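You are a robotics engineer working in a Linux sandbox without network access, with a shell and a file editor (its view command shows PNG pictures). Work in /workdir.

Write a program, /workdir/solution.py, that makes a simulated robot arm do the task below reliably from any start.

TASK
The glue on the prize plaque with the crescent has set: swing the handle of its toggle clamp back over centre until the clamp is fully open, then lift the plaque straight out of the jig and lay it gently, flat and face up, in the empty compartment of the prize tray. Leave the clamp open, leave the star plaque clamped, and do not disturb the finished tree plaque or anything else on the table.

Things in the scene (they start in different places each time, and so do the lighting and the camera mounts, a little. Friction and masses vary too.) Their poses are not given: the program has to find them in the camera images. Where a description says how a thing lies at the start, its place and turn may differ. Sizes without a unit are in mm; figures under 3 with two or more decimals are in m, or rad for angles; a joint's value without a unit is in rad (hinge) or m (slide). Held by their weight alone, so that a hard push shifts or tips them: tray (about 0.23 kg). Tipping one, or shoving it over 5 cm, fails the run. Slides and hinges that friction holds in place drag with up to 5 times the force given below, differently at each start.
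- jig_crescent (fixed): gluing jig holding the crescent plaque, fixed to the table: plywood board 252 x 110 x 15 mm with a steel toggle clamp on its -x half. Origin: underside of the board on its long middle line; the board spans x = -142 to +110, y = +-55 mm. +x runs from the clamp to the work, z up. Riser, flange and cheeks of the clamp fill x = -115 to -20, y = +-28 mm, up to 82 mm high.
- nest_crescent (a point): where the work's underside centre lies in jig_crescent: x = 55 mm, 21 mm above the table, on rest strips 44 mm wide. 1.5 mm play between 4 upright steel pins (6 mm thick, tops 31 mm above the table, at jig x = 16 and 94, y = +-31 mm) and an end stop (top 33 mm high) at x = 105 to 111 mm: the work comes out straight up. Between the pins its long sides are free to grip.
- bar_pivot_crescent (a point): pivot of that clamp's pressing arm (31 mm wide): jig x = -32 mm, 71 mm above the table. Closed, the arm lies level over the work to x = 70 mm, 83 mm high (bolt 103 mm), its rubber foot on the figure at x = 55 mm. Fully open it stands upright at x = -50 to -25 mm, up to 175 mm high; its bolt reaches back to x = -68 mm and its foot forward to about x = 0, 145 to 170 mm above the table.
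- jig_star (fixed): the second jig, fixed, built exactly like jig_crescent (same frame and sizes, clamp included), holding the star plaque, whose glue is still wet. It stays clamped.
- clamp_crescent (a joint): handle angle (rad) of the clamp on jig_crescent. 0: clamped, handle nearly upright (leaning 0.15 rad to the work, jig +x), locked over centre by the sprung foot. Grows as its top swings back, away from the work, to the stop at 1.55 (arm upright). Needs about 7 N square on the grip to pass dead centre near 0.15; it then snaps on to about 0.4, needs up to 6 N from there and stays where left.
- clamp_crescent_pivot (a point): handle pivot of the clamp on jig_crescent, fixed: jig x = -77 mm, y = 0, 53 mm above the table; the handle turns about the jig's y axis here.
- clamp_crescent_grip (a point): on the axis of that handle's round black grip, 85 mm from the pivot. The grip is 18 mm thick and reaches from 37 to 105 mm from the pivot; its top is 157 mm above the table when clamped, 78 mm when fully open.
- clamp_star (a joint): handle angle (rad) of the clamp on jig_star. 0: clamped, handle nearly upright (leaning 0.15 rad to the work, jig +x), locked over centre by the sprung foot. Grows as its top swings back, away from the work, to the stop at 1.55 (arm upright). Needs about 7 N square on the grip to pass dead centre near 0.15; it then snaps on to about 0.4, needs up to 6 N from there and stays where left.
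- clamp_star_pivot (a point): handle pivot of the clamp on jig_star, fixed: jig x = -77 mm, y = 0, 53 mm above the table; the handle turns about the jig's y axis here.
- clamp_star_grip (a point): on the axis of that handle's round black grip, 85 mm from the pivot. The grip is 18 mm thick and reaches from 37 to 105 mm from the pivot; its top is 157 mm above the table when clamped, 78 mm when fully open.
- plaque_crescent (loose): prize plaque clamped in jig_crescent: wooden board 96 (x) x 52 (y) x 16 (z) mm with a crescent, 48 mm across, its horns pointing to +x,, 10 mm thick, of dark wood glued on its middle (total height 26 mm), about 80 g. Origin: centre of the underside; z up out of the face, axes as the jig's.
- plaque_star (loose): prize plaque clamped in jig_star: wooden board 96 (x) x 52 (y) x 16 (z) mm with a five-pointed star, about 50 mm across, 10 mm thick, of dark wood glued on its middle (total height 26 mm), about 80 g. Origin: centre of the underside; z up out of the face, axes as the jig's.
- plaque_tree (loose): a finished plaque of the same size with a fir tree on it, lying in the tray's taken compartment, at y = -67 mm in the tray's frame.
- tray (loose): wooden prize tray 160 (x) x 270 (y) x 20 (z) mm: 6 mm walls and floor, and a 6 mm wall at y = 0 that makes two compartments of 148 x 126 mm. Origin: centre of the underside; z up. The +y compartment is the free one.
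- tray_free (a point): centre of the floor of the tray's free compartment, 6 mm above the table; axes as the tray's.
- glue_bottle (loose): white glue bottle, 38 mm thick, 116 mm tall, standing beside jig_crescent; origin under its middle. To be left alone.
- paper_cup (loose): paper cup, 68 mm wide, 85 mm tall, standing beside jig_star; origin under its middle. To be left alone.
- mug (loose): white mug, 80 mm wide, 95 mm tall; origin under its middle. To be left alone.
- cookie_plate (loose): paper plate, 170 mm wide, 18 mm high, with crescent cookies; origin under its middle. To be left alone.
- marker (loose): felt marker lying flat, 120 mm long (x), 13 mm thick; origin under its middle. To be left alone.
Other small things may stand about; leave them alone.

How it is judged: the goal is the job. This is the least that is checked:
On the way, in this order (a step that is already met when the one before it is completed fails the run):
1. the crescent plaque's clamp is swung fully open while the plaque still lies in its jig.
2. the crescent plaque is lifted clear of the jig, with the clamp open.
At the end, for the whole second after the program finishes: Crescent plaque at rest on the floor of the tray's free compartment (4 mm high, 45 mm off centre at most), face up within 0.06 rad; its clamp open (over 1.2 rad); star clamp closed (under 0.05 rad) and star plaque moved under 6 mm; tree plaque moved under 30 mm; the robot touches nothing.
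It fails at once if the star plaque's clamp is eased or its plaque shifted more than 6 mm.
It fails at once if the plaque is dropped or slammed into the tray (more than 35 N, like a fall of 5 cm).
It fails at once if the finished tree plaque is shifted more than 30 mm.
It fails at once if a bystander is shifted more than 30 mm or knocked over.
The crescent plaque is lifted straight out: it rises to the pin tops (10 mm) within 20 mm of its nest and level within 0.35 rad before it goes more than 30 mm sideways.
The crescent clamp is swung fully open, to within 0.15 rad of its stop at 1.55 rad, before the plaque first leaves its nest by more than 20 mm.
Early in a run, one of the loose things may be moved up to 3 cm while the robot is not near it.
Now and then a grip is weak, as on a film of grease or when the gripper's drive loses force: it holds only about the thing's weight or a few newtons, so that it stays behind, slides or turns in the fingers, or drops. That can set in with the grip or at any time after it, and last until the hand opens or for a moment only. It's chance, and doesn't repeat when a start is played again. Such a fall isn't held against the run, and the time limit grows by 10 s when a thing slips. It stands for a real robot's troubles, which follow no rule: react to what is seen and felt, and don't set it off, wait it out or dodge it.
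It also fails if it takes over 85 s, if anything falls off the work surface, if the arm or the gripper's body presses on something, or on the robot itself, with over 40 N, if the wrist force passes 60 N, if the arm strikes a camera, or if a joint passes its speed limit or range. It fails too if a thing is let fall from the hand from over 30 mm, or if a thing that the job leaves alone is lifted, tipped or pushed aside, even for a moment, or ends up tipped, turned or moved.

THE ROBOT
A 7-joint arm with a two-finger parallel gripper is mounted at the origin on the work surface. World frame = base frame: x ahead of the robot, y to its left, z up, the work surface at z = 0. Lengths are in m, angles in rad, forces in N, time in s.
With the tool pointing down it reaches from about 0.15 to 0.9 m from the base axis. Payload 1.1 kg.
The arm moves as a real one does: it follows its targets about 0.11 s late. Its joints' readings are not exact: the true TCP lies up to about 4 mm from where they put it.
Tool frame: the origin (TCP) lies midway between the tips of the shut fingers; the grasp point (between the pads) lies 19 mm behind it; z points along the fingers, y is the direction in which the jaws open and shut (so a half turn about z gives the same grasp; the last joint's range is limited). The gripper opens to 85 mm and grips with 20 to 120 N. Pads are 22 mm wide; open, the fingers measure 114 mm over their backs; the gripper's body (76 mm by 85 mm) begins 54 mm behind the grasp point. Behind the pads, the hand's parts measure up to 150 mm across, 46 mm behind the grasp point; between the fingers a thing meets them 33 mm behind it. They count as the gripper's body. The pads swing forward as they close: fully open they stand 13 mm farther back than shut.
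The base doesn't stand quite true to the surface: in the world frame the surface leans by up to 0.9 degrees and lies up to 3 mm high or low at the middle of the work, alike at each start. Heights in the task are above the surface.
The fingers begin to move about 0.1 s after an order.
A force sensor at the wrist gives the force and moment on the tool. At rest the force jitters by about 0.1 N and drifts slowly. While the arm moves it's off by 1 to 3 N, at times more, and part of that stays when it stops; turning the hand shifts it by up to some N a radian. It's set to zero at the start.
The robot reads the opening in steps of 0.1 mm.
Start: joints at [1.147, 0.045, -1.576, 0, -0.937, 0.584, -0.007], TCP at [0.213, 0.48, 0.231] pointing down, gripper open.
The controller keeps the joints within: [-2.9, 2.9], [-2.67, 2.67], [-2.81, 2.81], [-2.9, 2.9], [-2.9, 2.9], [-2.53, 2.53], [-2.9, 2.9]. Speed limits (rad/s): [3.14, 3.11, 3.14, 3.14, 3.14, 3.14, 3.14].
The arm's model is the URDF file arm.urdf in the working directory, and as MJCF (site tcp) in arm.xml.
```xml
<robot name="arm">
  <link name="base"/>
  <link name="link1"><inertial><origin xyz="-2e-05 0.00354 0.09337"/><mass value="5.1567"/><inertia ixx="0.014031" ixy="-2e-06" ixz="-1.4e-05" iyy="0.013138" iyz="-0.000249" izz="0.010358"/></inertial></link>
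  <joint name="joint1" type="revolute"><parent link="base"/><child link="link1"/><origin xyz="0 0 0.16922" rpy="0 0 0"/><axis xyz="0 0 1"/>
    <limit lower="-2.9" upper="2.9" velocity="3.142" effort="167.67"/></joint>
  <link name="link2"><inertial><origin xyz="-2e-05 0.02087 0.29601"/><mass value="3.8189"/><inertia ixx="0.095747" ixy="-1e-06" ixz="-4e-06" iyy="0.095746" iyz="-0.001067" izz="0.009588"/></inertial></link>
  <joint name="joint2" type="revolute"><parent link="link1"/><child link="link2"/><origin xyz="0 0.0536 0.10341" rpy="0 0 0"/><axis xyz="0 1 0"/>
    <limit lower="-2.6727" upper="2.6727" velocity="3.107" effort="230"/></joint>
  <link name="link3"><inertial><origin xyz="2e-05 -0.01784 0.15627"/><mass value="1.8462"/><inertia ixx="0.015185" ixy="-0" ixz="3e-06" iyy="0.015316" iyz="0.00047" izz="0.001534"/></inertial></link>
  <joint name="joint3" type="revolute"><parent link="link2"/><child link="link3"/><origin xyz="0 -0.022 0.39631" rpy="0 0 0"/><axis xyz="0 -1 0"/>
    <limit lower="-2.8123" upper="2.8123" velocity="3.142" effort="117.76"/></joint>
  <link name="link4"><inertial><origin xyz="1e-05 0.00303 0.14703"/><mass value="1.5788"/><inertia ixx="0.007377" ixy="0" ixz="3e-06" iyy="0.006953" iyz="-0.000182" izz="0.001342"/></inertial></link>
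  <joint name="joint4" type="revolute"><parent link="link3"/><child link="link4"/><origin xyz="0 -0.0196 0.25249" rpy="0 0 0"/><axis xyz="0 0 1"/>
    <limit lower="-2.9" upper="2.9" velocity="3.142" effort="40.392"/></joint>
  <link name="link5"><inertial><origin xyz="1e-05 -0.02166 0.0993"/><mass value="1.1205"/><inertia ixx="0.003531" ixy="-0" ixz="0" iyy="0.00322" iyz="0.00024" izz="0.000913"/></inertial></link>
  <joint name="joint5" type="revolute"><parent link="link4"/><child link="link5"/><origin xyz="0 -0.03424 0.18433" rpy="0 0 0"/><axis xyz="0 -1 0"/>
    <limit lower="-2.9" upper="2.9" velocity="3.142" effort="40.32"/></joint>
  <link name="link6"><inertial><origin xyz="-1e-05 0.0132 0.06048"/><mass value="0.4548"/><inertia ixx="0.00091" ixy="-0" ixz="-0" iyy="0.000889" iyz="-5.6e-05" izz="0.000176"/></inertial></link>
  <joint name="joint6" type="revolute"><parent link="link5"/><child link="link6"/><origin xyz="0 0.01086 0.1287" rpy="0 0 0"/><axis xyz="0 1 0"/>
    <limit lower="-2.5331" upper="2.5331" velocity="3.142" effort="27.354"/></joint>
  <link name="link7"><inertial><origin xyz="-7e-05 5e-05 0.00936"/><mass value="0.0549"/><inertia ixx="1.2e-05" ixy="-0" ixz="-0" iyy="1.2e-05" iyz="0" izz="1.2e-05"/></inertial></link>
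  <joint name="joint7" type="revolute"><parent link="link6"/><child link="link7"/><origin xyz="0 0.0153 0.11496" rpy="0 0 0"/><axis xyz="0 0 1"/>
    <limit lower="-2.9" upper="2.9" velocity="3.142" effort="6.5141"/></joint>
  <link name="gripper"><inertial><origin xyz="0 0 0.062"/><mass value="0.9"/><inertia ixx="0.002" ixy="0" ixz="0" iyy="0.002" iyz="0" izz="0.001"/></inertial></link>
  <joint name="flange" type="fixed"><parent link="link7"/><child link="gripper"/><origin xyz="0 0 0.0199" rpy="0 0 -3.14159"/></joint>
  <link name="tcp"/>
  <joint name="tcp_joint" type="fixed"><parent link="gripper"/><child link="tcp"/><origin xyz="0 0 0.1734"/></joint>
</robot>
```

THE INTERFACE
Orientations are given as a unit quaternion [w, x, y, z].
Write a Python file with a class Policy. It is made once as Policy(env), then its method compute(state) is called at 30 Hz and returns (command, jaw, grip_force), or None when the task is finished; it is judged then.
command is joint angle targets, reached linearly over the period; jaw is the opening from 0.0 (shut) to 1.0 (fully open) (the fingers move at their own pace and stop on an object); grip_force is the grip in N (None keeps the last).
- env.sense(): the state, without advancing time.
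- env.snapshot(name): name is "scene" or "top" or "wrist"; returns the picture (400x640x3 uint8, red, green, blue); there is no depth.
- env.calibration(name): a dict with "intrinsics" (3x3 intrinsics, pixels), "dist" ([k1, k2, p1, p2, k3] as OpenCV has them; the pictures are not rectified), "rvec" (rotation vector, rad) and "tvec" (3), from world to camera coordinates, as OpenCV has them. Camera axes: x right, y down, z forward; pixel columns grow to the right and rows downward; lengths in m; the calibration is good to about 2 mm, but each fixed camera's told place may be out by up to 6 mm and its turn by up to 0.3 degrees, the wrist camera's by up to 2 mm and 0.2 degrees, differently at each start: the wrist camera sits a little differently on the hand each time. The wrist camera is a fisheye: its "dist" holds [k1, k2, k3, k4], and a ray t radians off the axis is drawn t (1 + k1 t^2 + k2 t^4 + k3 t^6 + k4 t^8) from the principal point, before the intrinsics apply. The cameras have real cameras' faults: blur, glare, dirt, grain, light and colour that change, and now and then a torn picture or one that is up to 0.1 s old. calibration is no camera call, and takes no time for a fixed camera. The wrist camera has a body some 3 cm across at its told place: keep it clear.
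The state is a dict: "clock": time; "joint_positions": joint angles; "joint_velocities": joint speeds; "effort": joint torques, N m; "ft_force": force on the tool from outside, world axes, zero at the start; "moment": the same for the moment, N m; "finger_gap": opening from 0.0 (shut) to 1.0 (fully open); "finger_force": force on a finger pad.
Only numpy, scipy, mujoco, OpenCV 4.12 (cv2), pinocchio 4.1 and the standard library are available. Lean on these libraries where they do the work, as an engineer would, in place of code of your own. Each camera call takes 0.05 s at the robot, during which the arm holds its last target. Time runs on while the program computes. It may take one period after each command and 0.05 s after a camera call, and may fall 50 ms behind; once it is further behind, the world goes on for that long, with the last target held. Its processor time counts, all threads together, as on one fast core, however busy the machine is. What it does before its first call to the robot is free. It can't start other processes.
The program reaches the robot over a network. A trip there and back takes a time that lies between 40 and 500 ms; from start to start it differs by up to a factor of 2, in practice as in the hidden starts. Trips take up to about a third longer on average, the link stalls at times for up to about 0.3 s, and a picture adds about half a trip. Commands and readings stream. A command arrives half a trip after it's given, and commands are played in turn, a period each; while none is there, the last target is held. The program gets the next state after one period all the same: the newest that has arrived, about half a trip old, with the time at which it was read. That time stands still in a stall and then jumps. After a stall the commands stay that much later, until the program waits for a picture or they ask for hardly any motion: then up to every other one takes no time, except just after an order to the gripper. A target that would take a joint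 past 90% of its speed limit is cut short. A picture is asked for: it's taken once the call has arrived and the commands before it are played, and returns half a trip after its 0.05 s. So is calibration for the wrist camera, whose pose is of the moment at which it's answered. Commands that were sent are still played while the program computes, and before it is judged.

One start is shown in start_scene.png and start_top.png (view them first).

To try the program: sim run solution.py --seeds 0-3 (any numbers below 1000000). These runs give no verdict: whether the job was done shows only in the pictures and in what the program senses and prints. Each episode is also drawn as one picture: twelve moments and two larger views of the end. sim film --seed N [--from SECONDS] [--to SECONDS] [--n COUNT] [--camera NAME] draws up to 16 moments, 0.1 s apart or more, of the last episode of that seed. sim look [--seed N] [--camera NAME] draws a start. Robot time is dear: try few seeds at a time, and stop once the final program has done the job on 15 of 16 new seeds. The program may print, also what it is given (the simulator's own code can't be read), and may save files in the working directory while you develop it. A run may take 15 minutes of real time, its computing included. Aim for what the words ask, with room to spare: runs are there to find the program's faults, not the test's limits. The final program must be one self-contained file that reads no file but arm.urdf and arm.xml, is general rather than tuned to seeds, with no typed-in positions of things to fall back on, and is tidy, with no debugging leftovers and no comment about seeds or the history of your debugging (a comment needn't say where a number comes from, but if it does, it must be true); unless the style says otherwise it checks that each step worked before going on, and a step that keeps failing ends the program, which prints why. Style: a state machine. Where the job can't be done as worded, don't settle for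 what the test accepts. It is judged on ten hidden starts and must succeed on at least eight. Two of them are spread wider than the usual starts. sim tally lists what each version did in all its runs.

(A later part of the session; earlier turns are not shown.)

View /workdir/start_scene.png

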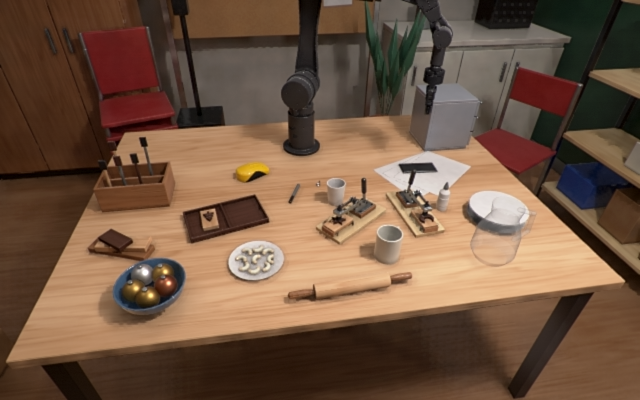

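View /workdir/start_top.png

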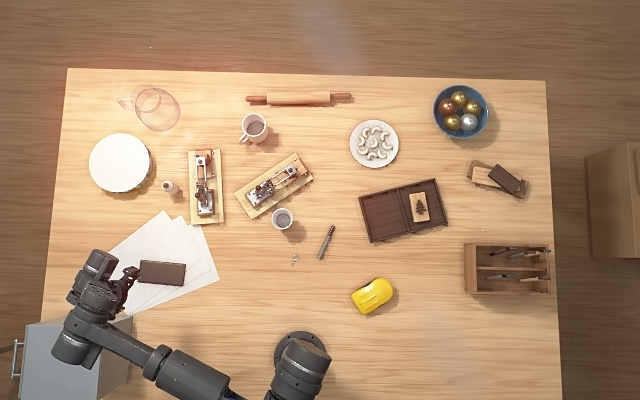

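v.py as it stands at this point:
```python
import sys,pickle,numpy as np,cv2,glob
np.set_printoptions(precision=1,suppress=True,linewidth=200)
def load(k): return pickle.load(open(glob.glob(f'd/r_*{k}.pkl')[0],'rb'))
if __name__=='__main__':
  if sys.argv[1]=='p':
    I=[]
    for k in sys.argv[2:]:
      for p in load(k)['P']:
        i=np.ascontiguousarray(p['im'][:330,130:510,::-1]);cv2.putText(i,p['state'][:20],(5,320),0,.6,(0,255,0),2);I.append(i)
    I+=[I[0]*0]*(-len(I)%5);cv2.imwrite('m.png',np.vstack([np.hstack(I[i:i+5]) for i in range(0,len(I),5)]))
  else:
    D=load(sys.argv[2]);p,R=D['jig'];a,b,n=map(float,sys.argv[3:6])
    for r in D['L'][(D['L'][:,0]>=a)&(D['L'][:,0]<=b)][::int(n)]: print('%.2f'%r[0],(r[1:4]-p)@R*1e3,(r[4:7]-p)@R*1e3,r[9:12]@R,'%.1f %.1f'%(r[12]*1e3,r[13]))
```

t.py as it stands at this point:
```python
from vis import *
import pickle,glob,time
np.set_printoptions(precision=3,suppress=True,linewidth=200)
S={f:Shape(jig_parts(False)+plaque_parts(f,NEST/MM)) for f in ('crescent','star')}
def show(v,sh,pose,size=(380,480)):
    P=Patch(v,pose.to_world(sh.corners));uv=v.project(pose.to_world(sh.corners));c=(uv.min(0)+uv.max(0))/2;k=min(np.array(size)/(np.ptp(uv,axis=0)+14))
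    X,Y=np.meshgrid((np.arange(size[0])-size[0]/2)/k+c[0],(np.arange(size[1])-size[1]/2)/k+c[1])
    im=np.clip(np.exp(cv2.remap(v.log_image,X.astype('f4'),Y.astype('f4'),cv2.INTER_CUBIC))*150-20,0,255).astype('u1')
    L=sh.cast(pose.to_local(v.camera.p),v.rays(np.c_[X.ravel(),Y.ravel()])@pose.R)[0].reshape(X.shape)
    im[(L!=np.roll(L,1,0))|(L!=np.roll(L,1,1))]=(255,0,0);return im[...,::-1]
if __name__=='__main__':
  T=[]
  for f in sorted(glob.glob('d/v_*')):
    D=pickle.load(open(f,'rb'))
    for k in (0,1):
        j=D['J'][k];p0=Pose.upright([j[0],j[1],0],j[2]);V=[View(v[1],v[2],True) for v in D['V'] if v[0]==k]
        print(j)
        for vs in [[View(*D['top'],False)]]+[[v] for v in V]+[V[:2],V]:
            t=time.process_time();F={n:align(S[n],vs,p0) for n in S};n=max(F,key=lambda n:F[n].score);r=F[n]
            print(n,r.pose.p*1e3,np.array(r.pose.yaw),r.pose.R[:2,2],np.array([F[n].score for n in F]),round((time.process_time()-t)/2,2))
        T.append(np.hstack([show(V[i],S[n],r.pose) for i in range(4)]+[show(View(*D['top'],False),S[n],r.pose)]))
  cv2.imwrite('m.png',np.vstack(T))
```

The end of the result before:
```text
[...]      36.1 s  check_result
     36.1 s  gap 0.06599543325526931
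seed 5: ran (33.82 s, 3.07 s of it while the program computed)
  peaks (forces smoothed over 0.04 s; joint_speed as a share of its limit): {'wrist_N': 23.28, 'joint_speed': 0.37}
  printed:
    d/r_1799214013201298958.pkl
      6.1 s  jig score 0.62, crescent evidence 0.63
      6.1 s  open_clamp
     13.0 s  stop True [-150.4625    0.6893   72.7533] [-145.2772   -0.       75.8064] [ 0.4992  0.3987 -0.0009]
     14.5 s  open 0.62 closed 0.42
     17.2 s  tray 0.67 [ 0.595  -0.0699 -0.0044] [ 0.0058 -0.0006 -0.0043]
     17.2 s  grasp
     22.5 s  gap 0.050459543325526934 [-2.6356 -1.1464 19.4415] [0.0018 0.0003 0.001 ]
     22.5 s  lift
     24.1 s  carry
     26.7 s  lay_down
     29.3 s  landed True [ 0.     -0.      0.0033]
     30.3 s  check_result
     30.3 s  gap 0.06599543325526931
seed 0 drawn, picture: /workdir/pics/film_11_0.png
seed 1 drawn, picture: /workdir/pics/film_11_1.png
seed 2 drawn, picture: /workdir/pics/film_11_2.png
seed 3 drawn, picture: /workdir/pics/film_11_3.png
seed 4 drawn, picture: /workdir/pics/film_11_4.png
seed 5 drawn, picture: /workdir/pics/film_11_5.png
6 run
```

```bash
cd /workdir; python - <<'E'
import glob,pickle,cv2,numpy as np
R=[]
for f in sorted(glob.glob('d/r_*'))[-6:]:
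    P=pickle.load(open(f,'rb'))['P'];R.append(np.vstack([p['im'][40:300,160:480,::-1] for p in (P[-4],P[-2],P[-1])]))
cv2.imwrite('m.png',np.hstack(R))
E
python v.py l 0031748 12.5 14.6 3;python v.py l 6513442 28.8 30.6 2; python v.py l 6513442 37.8 38.8 2; sim film --seed 3 --from 11 --to 27 --n 12 --camera wrist
```

View /workdir/m.png

```text
12.51 [-144.2    1.9   86.2] [-144.4    0.    78.7] [-3.  -2.  15.7] 4.0 6.9
12.61 [-144.5    1.9   85.5] [-144.6    0.    77.9] [-3.7 -2.1 16. ] 4.0 6.9
12.71 [-144.8    1.9   84.7] [-144.9    0.    77.1] [-3.7 -2.6 16.1] 4.0 6.9
12.81 [-145.2    1.9   83.9] [-145.1    0.    76.3] [-4.  -2.1 15.7] 4.0 6.8
12.91 [-145.5    2.    83.1] [-145.4    0.    75.5] [-4.  -2.3 15.4] 4.0 6.8
13.01 [-145.9    2.    82.3] [-145.6    0.    74.7] [-3.9 -2.4 15.5] 4.0 6.7
13.11 [-146.2    2.    81.5] [-145.8    0.    74. ] [-4.5 -1.9 15.1] 4.0 6.6
13.21 [-146.5    2.    80.7] [-146.     0.    73.2] [-4.6 -2.1 15.2] 4.0 6.5
13.31 [-146.8    1.9   79.8] [-146.2    0.    72.4] [-4.9 -2.1 14.7] 4.0 6.5
13.41 [-147.1    2.    79. ] [-146.4    0.    71.5] [-5.3 -2.  14.6] 4.0 6.4
13.51 [-147.4    2.    78.2] [-146.6    0.    70.7] [-5.7 -1.9 14.4] 4.0 6.3
13.61 [-147.7    2.    77.4] [-146.7    0.    69.9] [-6.1 -2.  14.3] 4.0 6.3
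13.71 [-148.     2.    76.5] [-146.9    0.    69.1] [-6.3 -2.2 14.1] 4.0 6.2
13.81 [-148.2    2.    75.7] [-147.1    0.    68.3] [-6.4 -2.3 14. ] 4.0 6.1
13.91 [-148.5    2.    74.8] [-147.2    0.    67.5] [-6.7 -2.1 13.8] 4.0 6.0
14.01 [-148.7    2.    74. ] [-147.3    0.    66.7] [-7.1 -1.9 13.7] 4.0 5.9
14.11 [-149.     2.    73.3] [-147.5    0.    65.9] [-7.  -2.5 18.3] 4.0 8.4
14.21 [-149.1    2.1   73.1] [-149.     2.1   73.3] [-5.8 -3.9 22.9] 4.0 10.8
14.31 [-149.1    2.1   72.9] [-149.     2.1   79.4] [-5.  -5.1 27.6] 4.0 13.3
14.41 [-149.5    2.    73.6] [-149.     2.2   99.1] [ 3.1 -3.4  9.5] 4.5 4.3
14.51 [-149.5   -0.1   75.4] [-149.     2.4  130.6] [ 1.6 -0.2 -0.1] 18.5 0.0
28.80 [56.6  0.1 23.8] [57. -0. 22.] [-0. -0. -0.] 70.0 0.0
28.87 [56.4  0.1 22. ] [57. -0. 22.] [-0.1  0.  -0.1] 70.0 0.0
28.93 [56.6  0.1 21.6] [57. -0. 22.] [-0.3 -0.3 -0. ] 70.0 0.0
29.00 [56.7  0.  21.6] [57. -0. 22.] [-0.2 -0.3  0.2] 70.0 0.0
29.07 [56.8  0.  21.6] [57. -0. 22.] [-0.2 -0.3  0.2] 70.0 0.0
29.13 [56.8  0.  21.6] [57. -0. 22.] [-0.3 -0.4  0.2] 70.0 0.0
29.20 [56.8  0.  21.6] [57. -0. 22.] [-0.3 -0.4  0.2] 64.2 0.0
29.27 [56.8  0.1 21.7] [57. -0. 22.] [-0.2  0.2  2.6] 54.6 1.4
29.33 [56.9 -0.  21.8] [57. -0. 22.] [-1.1  0.3  8.4] 51.2 22.9
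29.40 [56.9 -0.  21.8] [57. -0. 22.] [-1.5  0.6  8.9] 51.2 23.0
29.47 [56.9 -0.  21.8] [57. -0. 22.] [-1.4  0.5  8.9] 51.2 23.0
29.53 [56.9 -0.1 22. ] [57. -0. 22.] [-4.6 -0.1 11.2] 50.5 52.7
29.60 [56.9 -0.1 21.9] [57. -0. 22.] [-5.   0.9 22.1] 50.5 54.0
29.67 [56.9 -0.1 21.9] [57. -0. 22.] [-4.9  1.1 21.9] 50.5 54.0
29.73 [56.9 -0.1 21.9] [57. -0. 22.] [-5.   1.1 21.9] 50.5 54.0
29.80 [56.9 -0.1 21.9] [57. -0. 22.] [-4.9  1.1 21.8] 50.5 54.0
29.87 [56.9 -0.1 21.9] [57. -0. 22.] [-4.9  1.1 21.9] 50.5 54.0
29.93 [56.9 -0.1 21.9] [57.   0.  22.2] [-5.   1.1 21.8] 50.5 54.0
30.00 [56.9 -0.1 21.9] [57.   0.  23.7] [-5.   1.1 21.9] 50.5 54.0
30.07 [56.9 -0.1 21.9] [57.   0.  26.6] [-4.9  1.1 21.8] 50.5 54.0
30.13 [56.9 -0.1 21.9] [56.9  0.1 30.9] [-4.9  1.1 21.9] 50.5 54.0
30.20 [56.9 -0.1 22. ] [56.9  0.1 35.7] [-2.8  0.6 10.5] 50.5 52.8
30.27 [56.8 -0.1 22.3] [56.9  0.1 40.4] [-0.1 -0.5 -0.8] 50.5 52.0
30.33 [55.4  0.2 24.2] [56.9  0.1 44.1] [-0.3 -0.6 -1.2] 50.5 52.0
30.40 [54.3  0.3 28.8] [56.9  0.2 46.2] [-0.5 -0.2 -1.4] 50.5 52.0
30.47 [55.2  0.2 35. ] [56.9  0.2 47. ] [ 0.  -1.4 -1.1] 50.5 52.0
30.53 [56.5  0.1 40.8] [56.9  0.2 47.1] [-0.8  0.  -1. ] 50.5 52.0
30.60 [57.3 -0.  44.8] [56.8  0.2 48.7] [ 0.1  0.2 -0.9] 50.5 52.0
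37.83 [-341.4  735.     5.6] [-341.3  735.     4.1] [ 0.  -0.1 -0.5] 50.5 52.0
37.89 [-341.3  735.1    5.3] [-341.3  735.     3.7] [-0.1 -0.7 -0.2] 50.5 52.0
37.96 [-341.3  735.2    4.8] [-341.3  735.     3.2] [-0.2 -0.3  0.1] 50.5 52.0
38.02 [-341.3  735.2    4.4] [-341.3  735.     2.7] [-0.1 -0.6 -0.2] 50.5 52.0
38.09 [-341.3  735.3    3.9] [-341.3  735.     2.3] [-0.3 -0.3 -0.5] 50.5 52.0
38.16 [-341.3  735.3    3.8] [-341.3  735.3    3.8] [-0.5 -1.6  6.4] 50.5 52.8
38.23 [-341.3  735.3    3.8] [-341.3  735.3    3.8] [-0.8 -2.5  7. ] 50.5 52.8
38.29 [-341.3  735.3    3.8] [-341.3  735.3    3.8] [-0.9 -2.4  6.9] 50.5 52.8
38.36 [-341.3  735.3    3.6] [-341.3  735.3    3.8] [-0.3 -0.3 -0.1] 52.9 0.0
38.42 [-341.3  735.3    3.5] [-341.3  735.3    3.8] [-0.1 -0.7 -0. ] 62.3 0.0
38.49 [-341.3  735.3    3.4] [-341.3  735.3    3.8] [-0.1 -0.6  0.1] 66.0 0.0
38.56 [-341.3  735.2    3.3] [-341.3  735.3    3.8] [-0.3 -0.3  0.2] 66.0 0.0
38.62 [-341.3  735.2    3.3] [-341.3  735.3    3.9] [-0.1 -0.5 -0. ] 66.0 0.0
38.69 [-341.3  735.2    3.3] [-341.3  735.3    5.2] [-0.2 -0.5  0.1] 66.0 0.0
38.76 [-341.3  735.2    3.3] [-341.3  735.3    9.1] [-0.2 -0.5  0.1] 66.0 0.0
picture: /workdir/pics/part_0_3.png
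```

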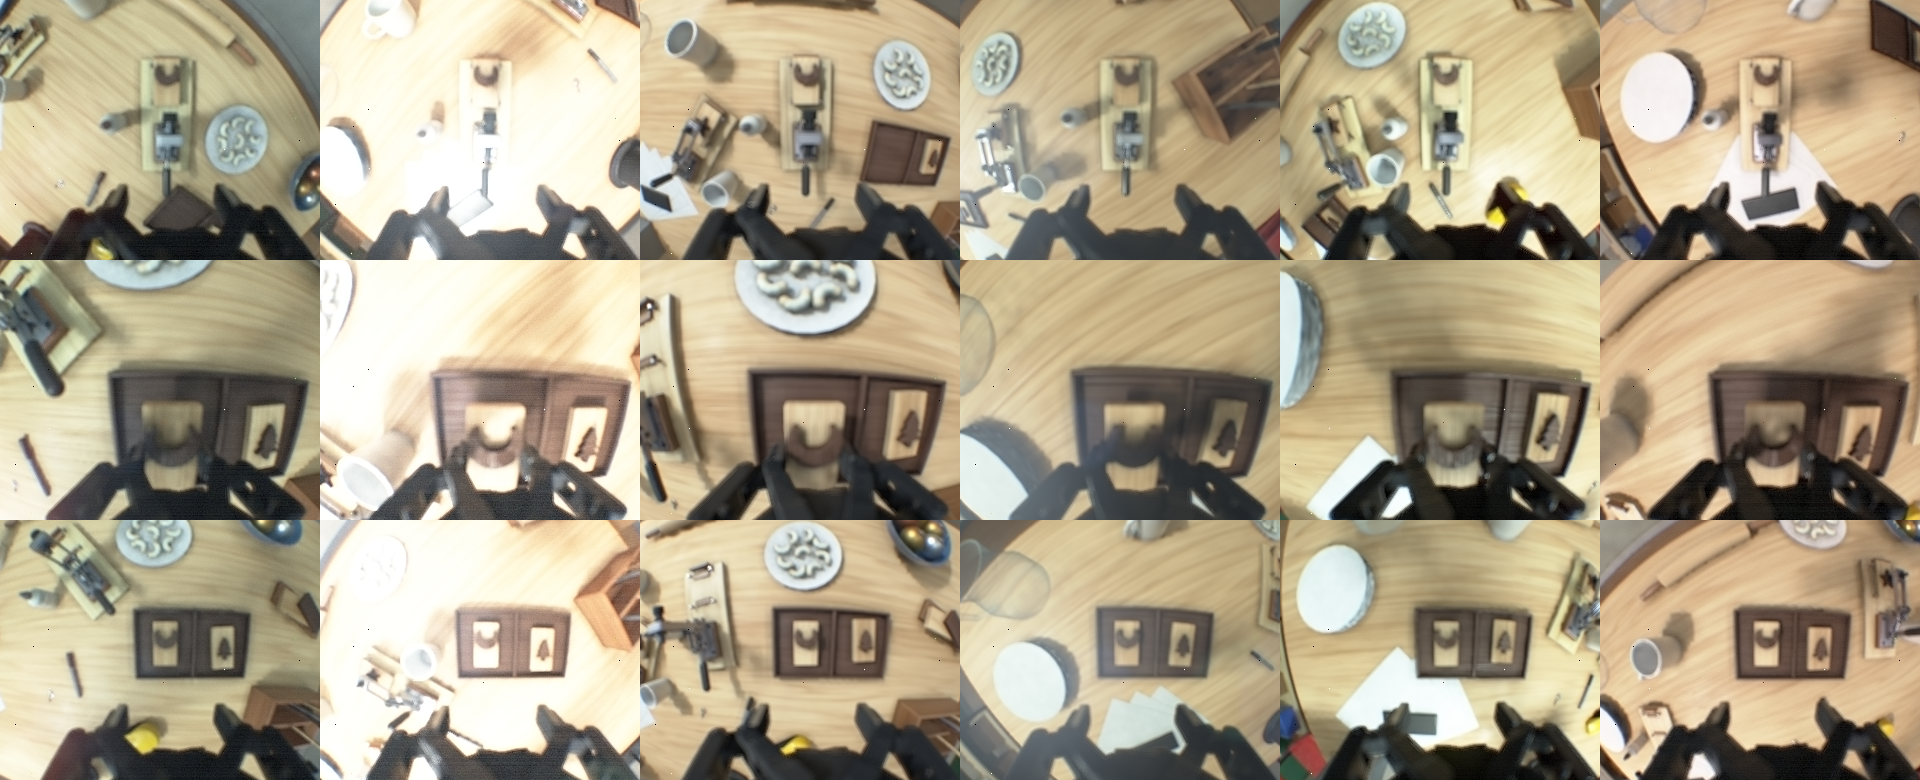

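```bash
cd /workdir; cat > t4.py <<'E'
from t import *
def mk(p):
    v=View(p['im'],p['cal'],True);v.hide_hand(Pose(*p['tool']),p['gap']);return v
def sh(v,pose):
    w=View.__new__(View);w.__dict__=dict(v.__dict__);w.log_image=v.log_image+(1-v.usable[...,None])*np.float32([0,0,.8]);return show(w,PLAQUE,pose,(300,300))
if __name__=='__main__':
  R=[]
  for f in sorted(glob.glob('d/r_*'))[2:8]:
    D=pickle.load(open(f,'rb'));P=D['P'];J=Pose(*D['jig']);T=Pose(*D['tray']);I=[]
    for p,ref in ((P[-4],J),(P[-1],T)):
        v=mk(p);t=time.process_time();out=[]
        for m in search(v,PLAQUE_PATTERN,ref.p,(.2,.2),4,cell=3*MM):
            q=m.pose;q.p[2]=.008;r=align(PLAQUE,[v],q,height_sigma=.012);out.append((r.score+m.score,r))
            print('  ',ref.to_local(r.pose.p)*1e3,np.array([r.pose.yaw-ref.yaw,m.score,r.score]))
        print(time.process_time()-t);I.append(sh(v,max(out,key=lambda a:a[0])[1].pose))
    v=mk(P[-2]);tool=Pose(*P[-2]['tool'])
    for pit in (-.5,.5,0):
        r=align(PLAQUE,[v],Pose(tool.p,tool.R@np.diag([1,-1,-1])@Rotation.from_rotvec([0,pit,0]).as_matrix()),height_sigma=.01,tilt_sigma=.3)
        print('hand',pit,tool.to_local(r.pose.p)*1e3,tool.R.T@r.pose.R[:,2],r.score)
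    I.append(sh(v,r.pose));R.append(np.vstack(I))
  cv2.imwrite('m.png',np.hstack(R))
E
OPENBLAS_NUM_THREADS=1 python t4.py
```

View /workdir/m.png

```text
   [56.878 -1.23  21.411] [-0.013  0.769  0.51 ]
   [-173.567    0.293    7.855] [-0.977  0.737  0.112]
   [-20.825  63.995   8.194] [0.436 0.704 0.12 ]
   [-17.594 -10.535   7.882] [-3.5    0.678  0.164]
0.32888860999999997
   [ -60.611 -108.484   15.679] [0.839 0.722 0.216]
   [-66.821 -37.191  13.518] [-0.596  0.67   0.106]
   [-65.791  75.335  14.941] [-0.222  0.669  0.138]
   [ 0.584 67.194 19.442] [0.005 0.658 0.855]
0.33845605
hand -0.5 [ 2.904 -0.446  0.815] [-0.232  0.026 -0.972] 0.5092343780652552
hand 0.5 [ 1.554  0.718 -1.721] [-0.054 -0.03  -0.998] 0.5692930255966318
hand 0 [ 1.824 -0.761 -1.135] [-0.111  0.05  -0.993] 0.59491047023893
   [56.083 -2.021 14.449] [0.046 0.803 0.506]
   [-29.29  -14.827  11.218] [1.323 0.709 0.498]
   [-163.421   -5.984    8.716] [1.714 0.647 0.154]
   [-101.874    0.326    8.626] [-1.723  0.578  0.074]
0.33381233999999993
   [ -58.508 -111.886   16.439] [1.001 0.708 0.149]
   [-66.376 115.373  16.093] [-0.663  0.7    0.177]
   [-68.745 -28.951  16.33 ] [-0.654  0.652  0.078]
   [  -4.048 -117.417   16.101] [1.691 0.651 0.062]
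0.2858167300000001
hand -0.5 [0.392 1.49  0.223] [-0.161  0.038 -0.986] 0.4464821734729477
hand 0.5 [-0.214  1.812 -3.806] [-0.03   0.017 -0.999] 0.45294621336345997
hand 0 [-0.286  1.872 -3.662] [-0.033  0.02  -0.999] 0.45697315480681966
   [57.468 -0.774 11.864] [-0.019  0.728  0.412]
   [-25.64   -0.967  12.065] [-1.488  0.714  0.246]
   [-44.728 114.156  10.703] [0.149 0.681 0.306]
   [-49.419  66.342   8.83 ] [2.465 0.666 0.147]
0.29276626000000006
   [  64.283 -108.945   10.341] [2.21  0.72  0.164]
   [-140.542 -193.759    9.809] [-2.55   0.666  0.385]
   [-54.033  67.387  10.212] [3.087 0.661 0.273]
   [ 68.146 -28.554   9.029] [-2.402  0.651  0.076]
0.2849027190000002
hand -0.5 [ 1.866 -0.611 -3.881] [-0.127  0.075 -0.989] 0.6526004760087988
hand 0.5 [ 2.084 -0.554 -7.05 ] [-0.033  0.068 -0.997] 0.6961988488085011
hand 0 [ 1.894 -1.386 -8.578] [-0.022  0.123 -0.992] 0.7196723764374263
   [55.791 -0.913 23.991] [-0.03   0.753  0.462]
   [-10.83   65.047  12.994] [0.46  0.692 0.118]
   [-155.549    4.274   11.561] [-1.449  0.681  0.149]
   [-17.034 -11.861  12.88 ] [2.737 0.659 0.148]
0.3120771499999999
   [-66.67   69.783  16.536] [-0.128  0.665  0.162]
   [ 68.485 -45.439  13.329] [3.556 0.66  0.1  ]
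   [-68.253 -57.133  13.134] [-0.179  0.654  0.148]
   [ 0.077 65.296 16.715] [-0.003  0.643  0.817]
0.35946415
hand -0.5 [ 6.043  0.609 11.323] [-0.468  0.05  -0.882] 0.5494365361666811
hand 0.5 [ 1.913 -0.114  0.412] [-0.159  0.076 -0.984] 0.5646431272770394
hand 0 [ 4.133 -2.324  2.603] [-0.294  0.148 -0.944] 0.5581104246377737
   [57.798  0.999 18.545] [0.012 0.765 0.412]
   [-181.842   -0.614   14.327] [0.824 0.717 0.194]
   [-28.196 -14.774  12.187] [1.432 0.703 0.258]
   [-82.725   3.341  15.496] [1.698 0.66  0.117]
0.2948721900000004
   [  57.57  -113.406   15.379] [2.104 0.66  0.102]
   [-65.419  60.649  15.38 ] [0.134 0.658 0.133]
   [ 69.338 -34.39   14.795] [-2.524  0.654  0.103]
   [-0.206 65.223 19.667] [0.001 0.653 0.795]
0.32315879999999986
hand -0.5 [  8.156  -2.093 -12.382] [-0.379 -0.095 -0.921] 0.25622566253366674
hand 0.5 [1.57  0.402 0.152] [-0.103 -0.022 -0.994] 0.542989813635351
hand 0 [1.896 0.446 1.036] [-0.144 -0.018 -0.989] 0.5514758079481001
   [56.898 -0.165 12.915] [-0.034  0.783  0.405]
   [-28.397  -0.111  10.928] [-1.674  0.733  0.338]
   [-146.816    4.396    8.268] [-1.787  0.729  0.167]
   [-84.017  -2.09    9.29 ] [-1.787  0.694  0.136]
0.3741130899999998
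   [ 0.241 65.14  18.691] [-0.006  0.685  0.828]
   [-68.759  73.658  13.787] [-0.233  0.674  0.119]
   [ 64.581 239.148  15.461] [2.466 0.667 0.15 ]
   [-71.228 -38.475  12.186] [-0.446  0.666  0.089]
0.3373297200000005
hand -0.5 [ 3.14   4.273 -0.568] [-0.183 -0.073 -0.98 ] 0.5100977739619998
hand 0.5 [ 3.605  7.705 -3.601] [-0.138 -0.255 -0.957] 0.4907629751120062
hand 0 [ 3.126  5.244 -1.864] [-0.14  -0.134 -0.981] 0.5030507902281396
```

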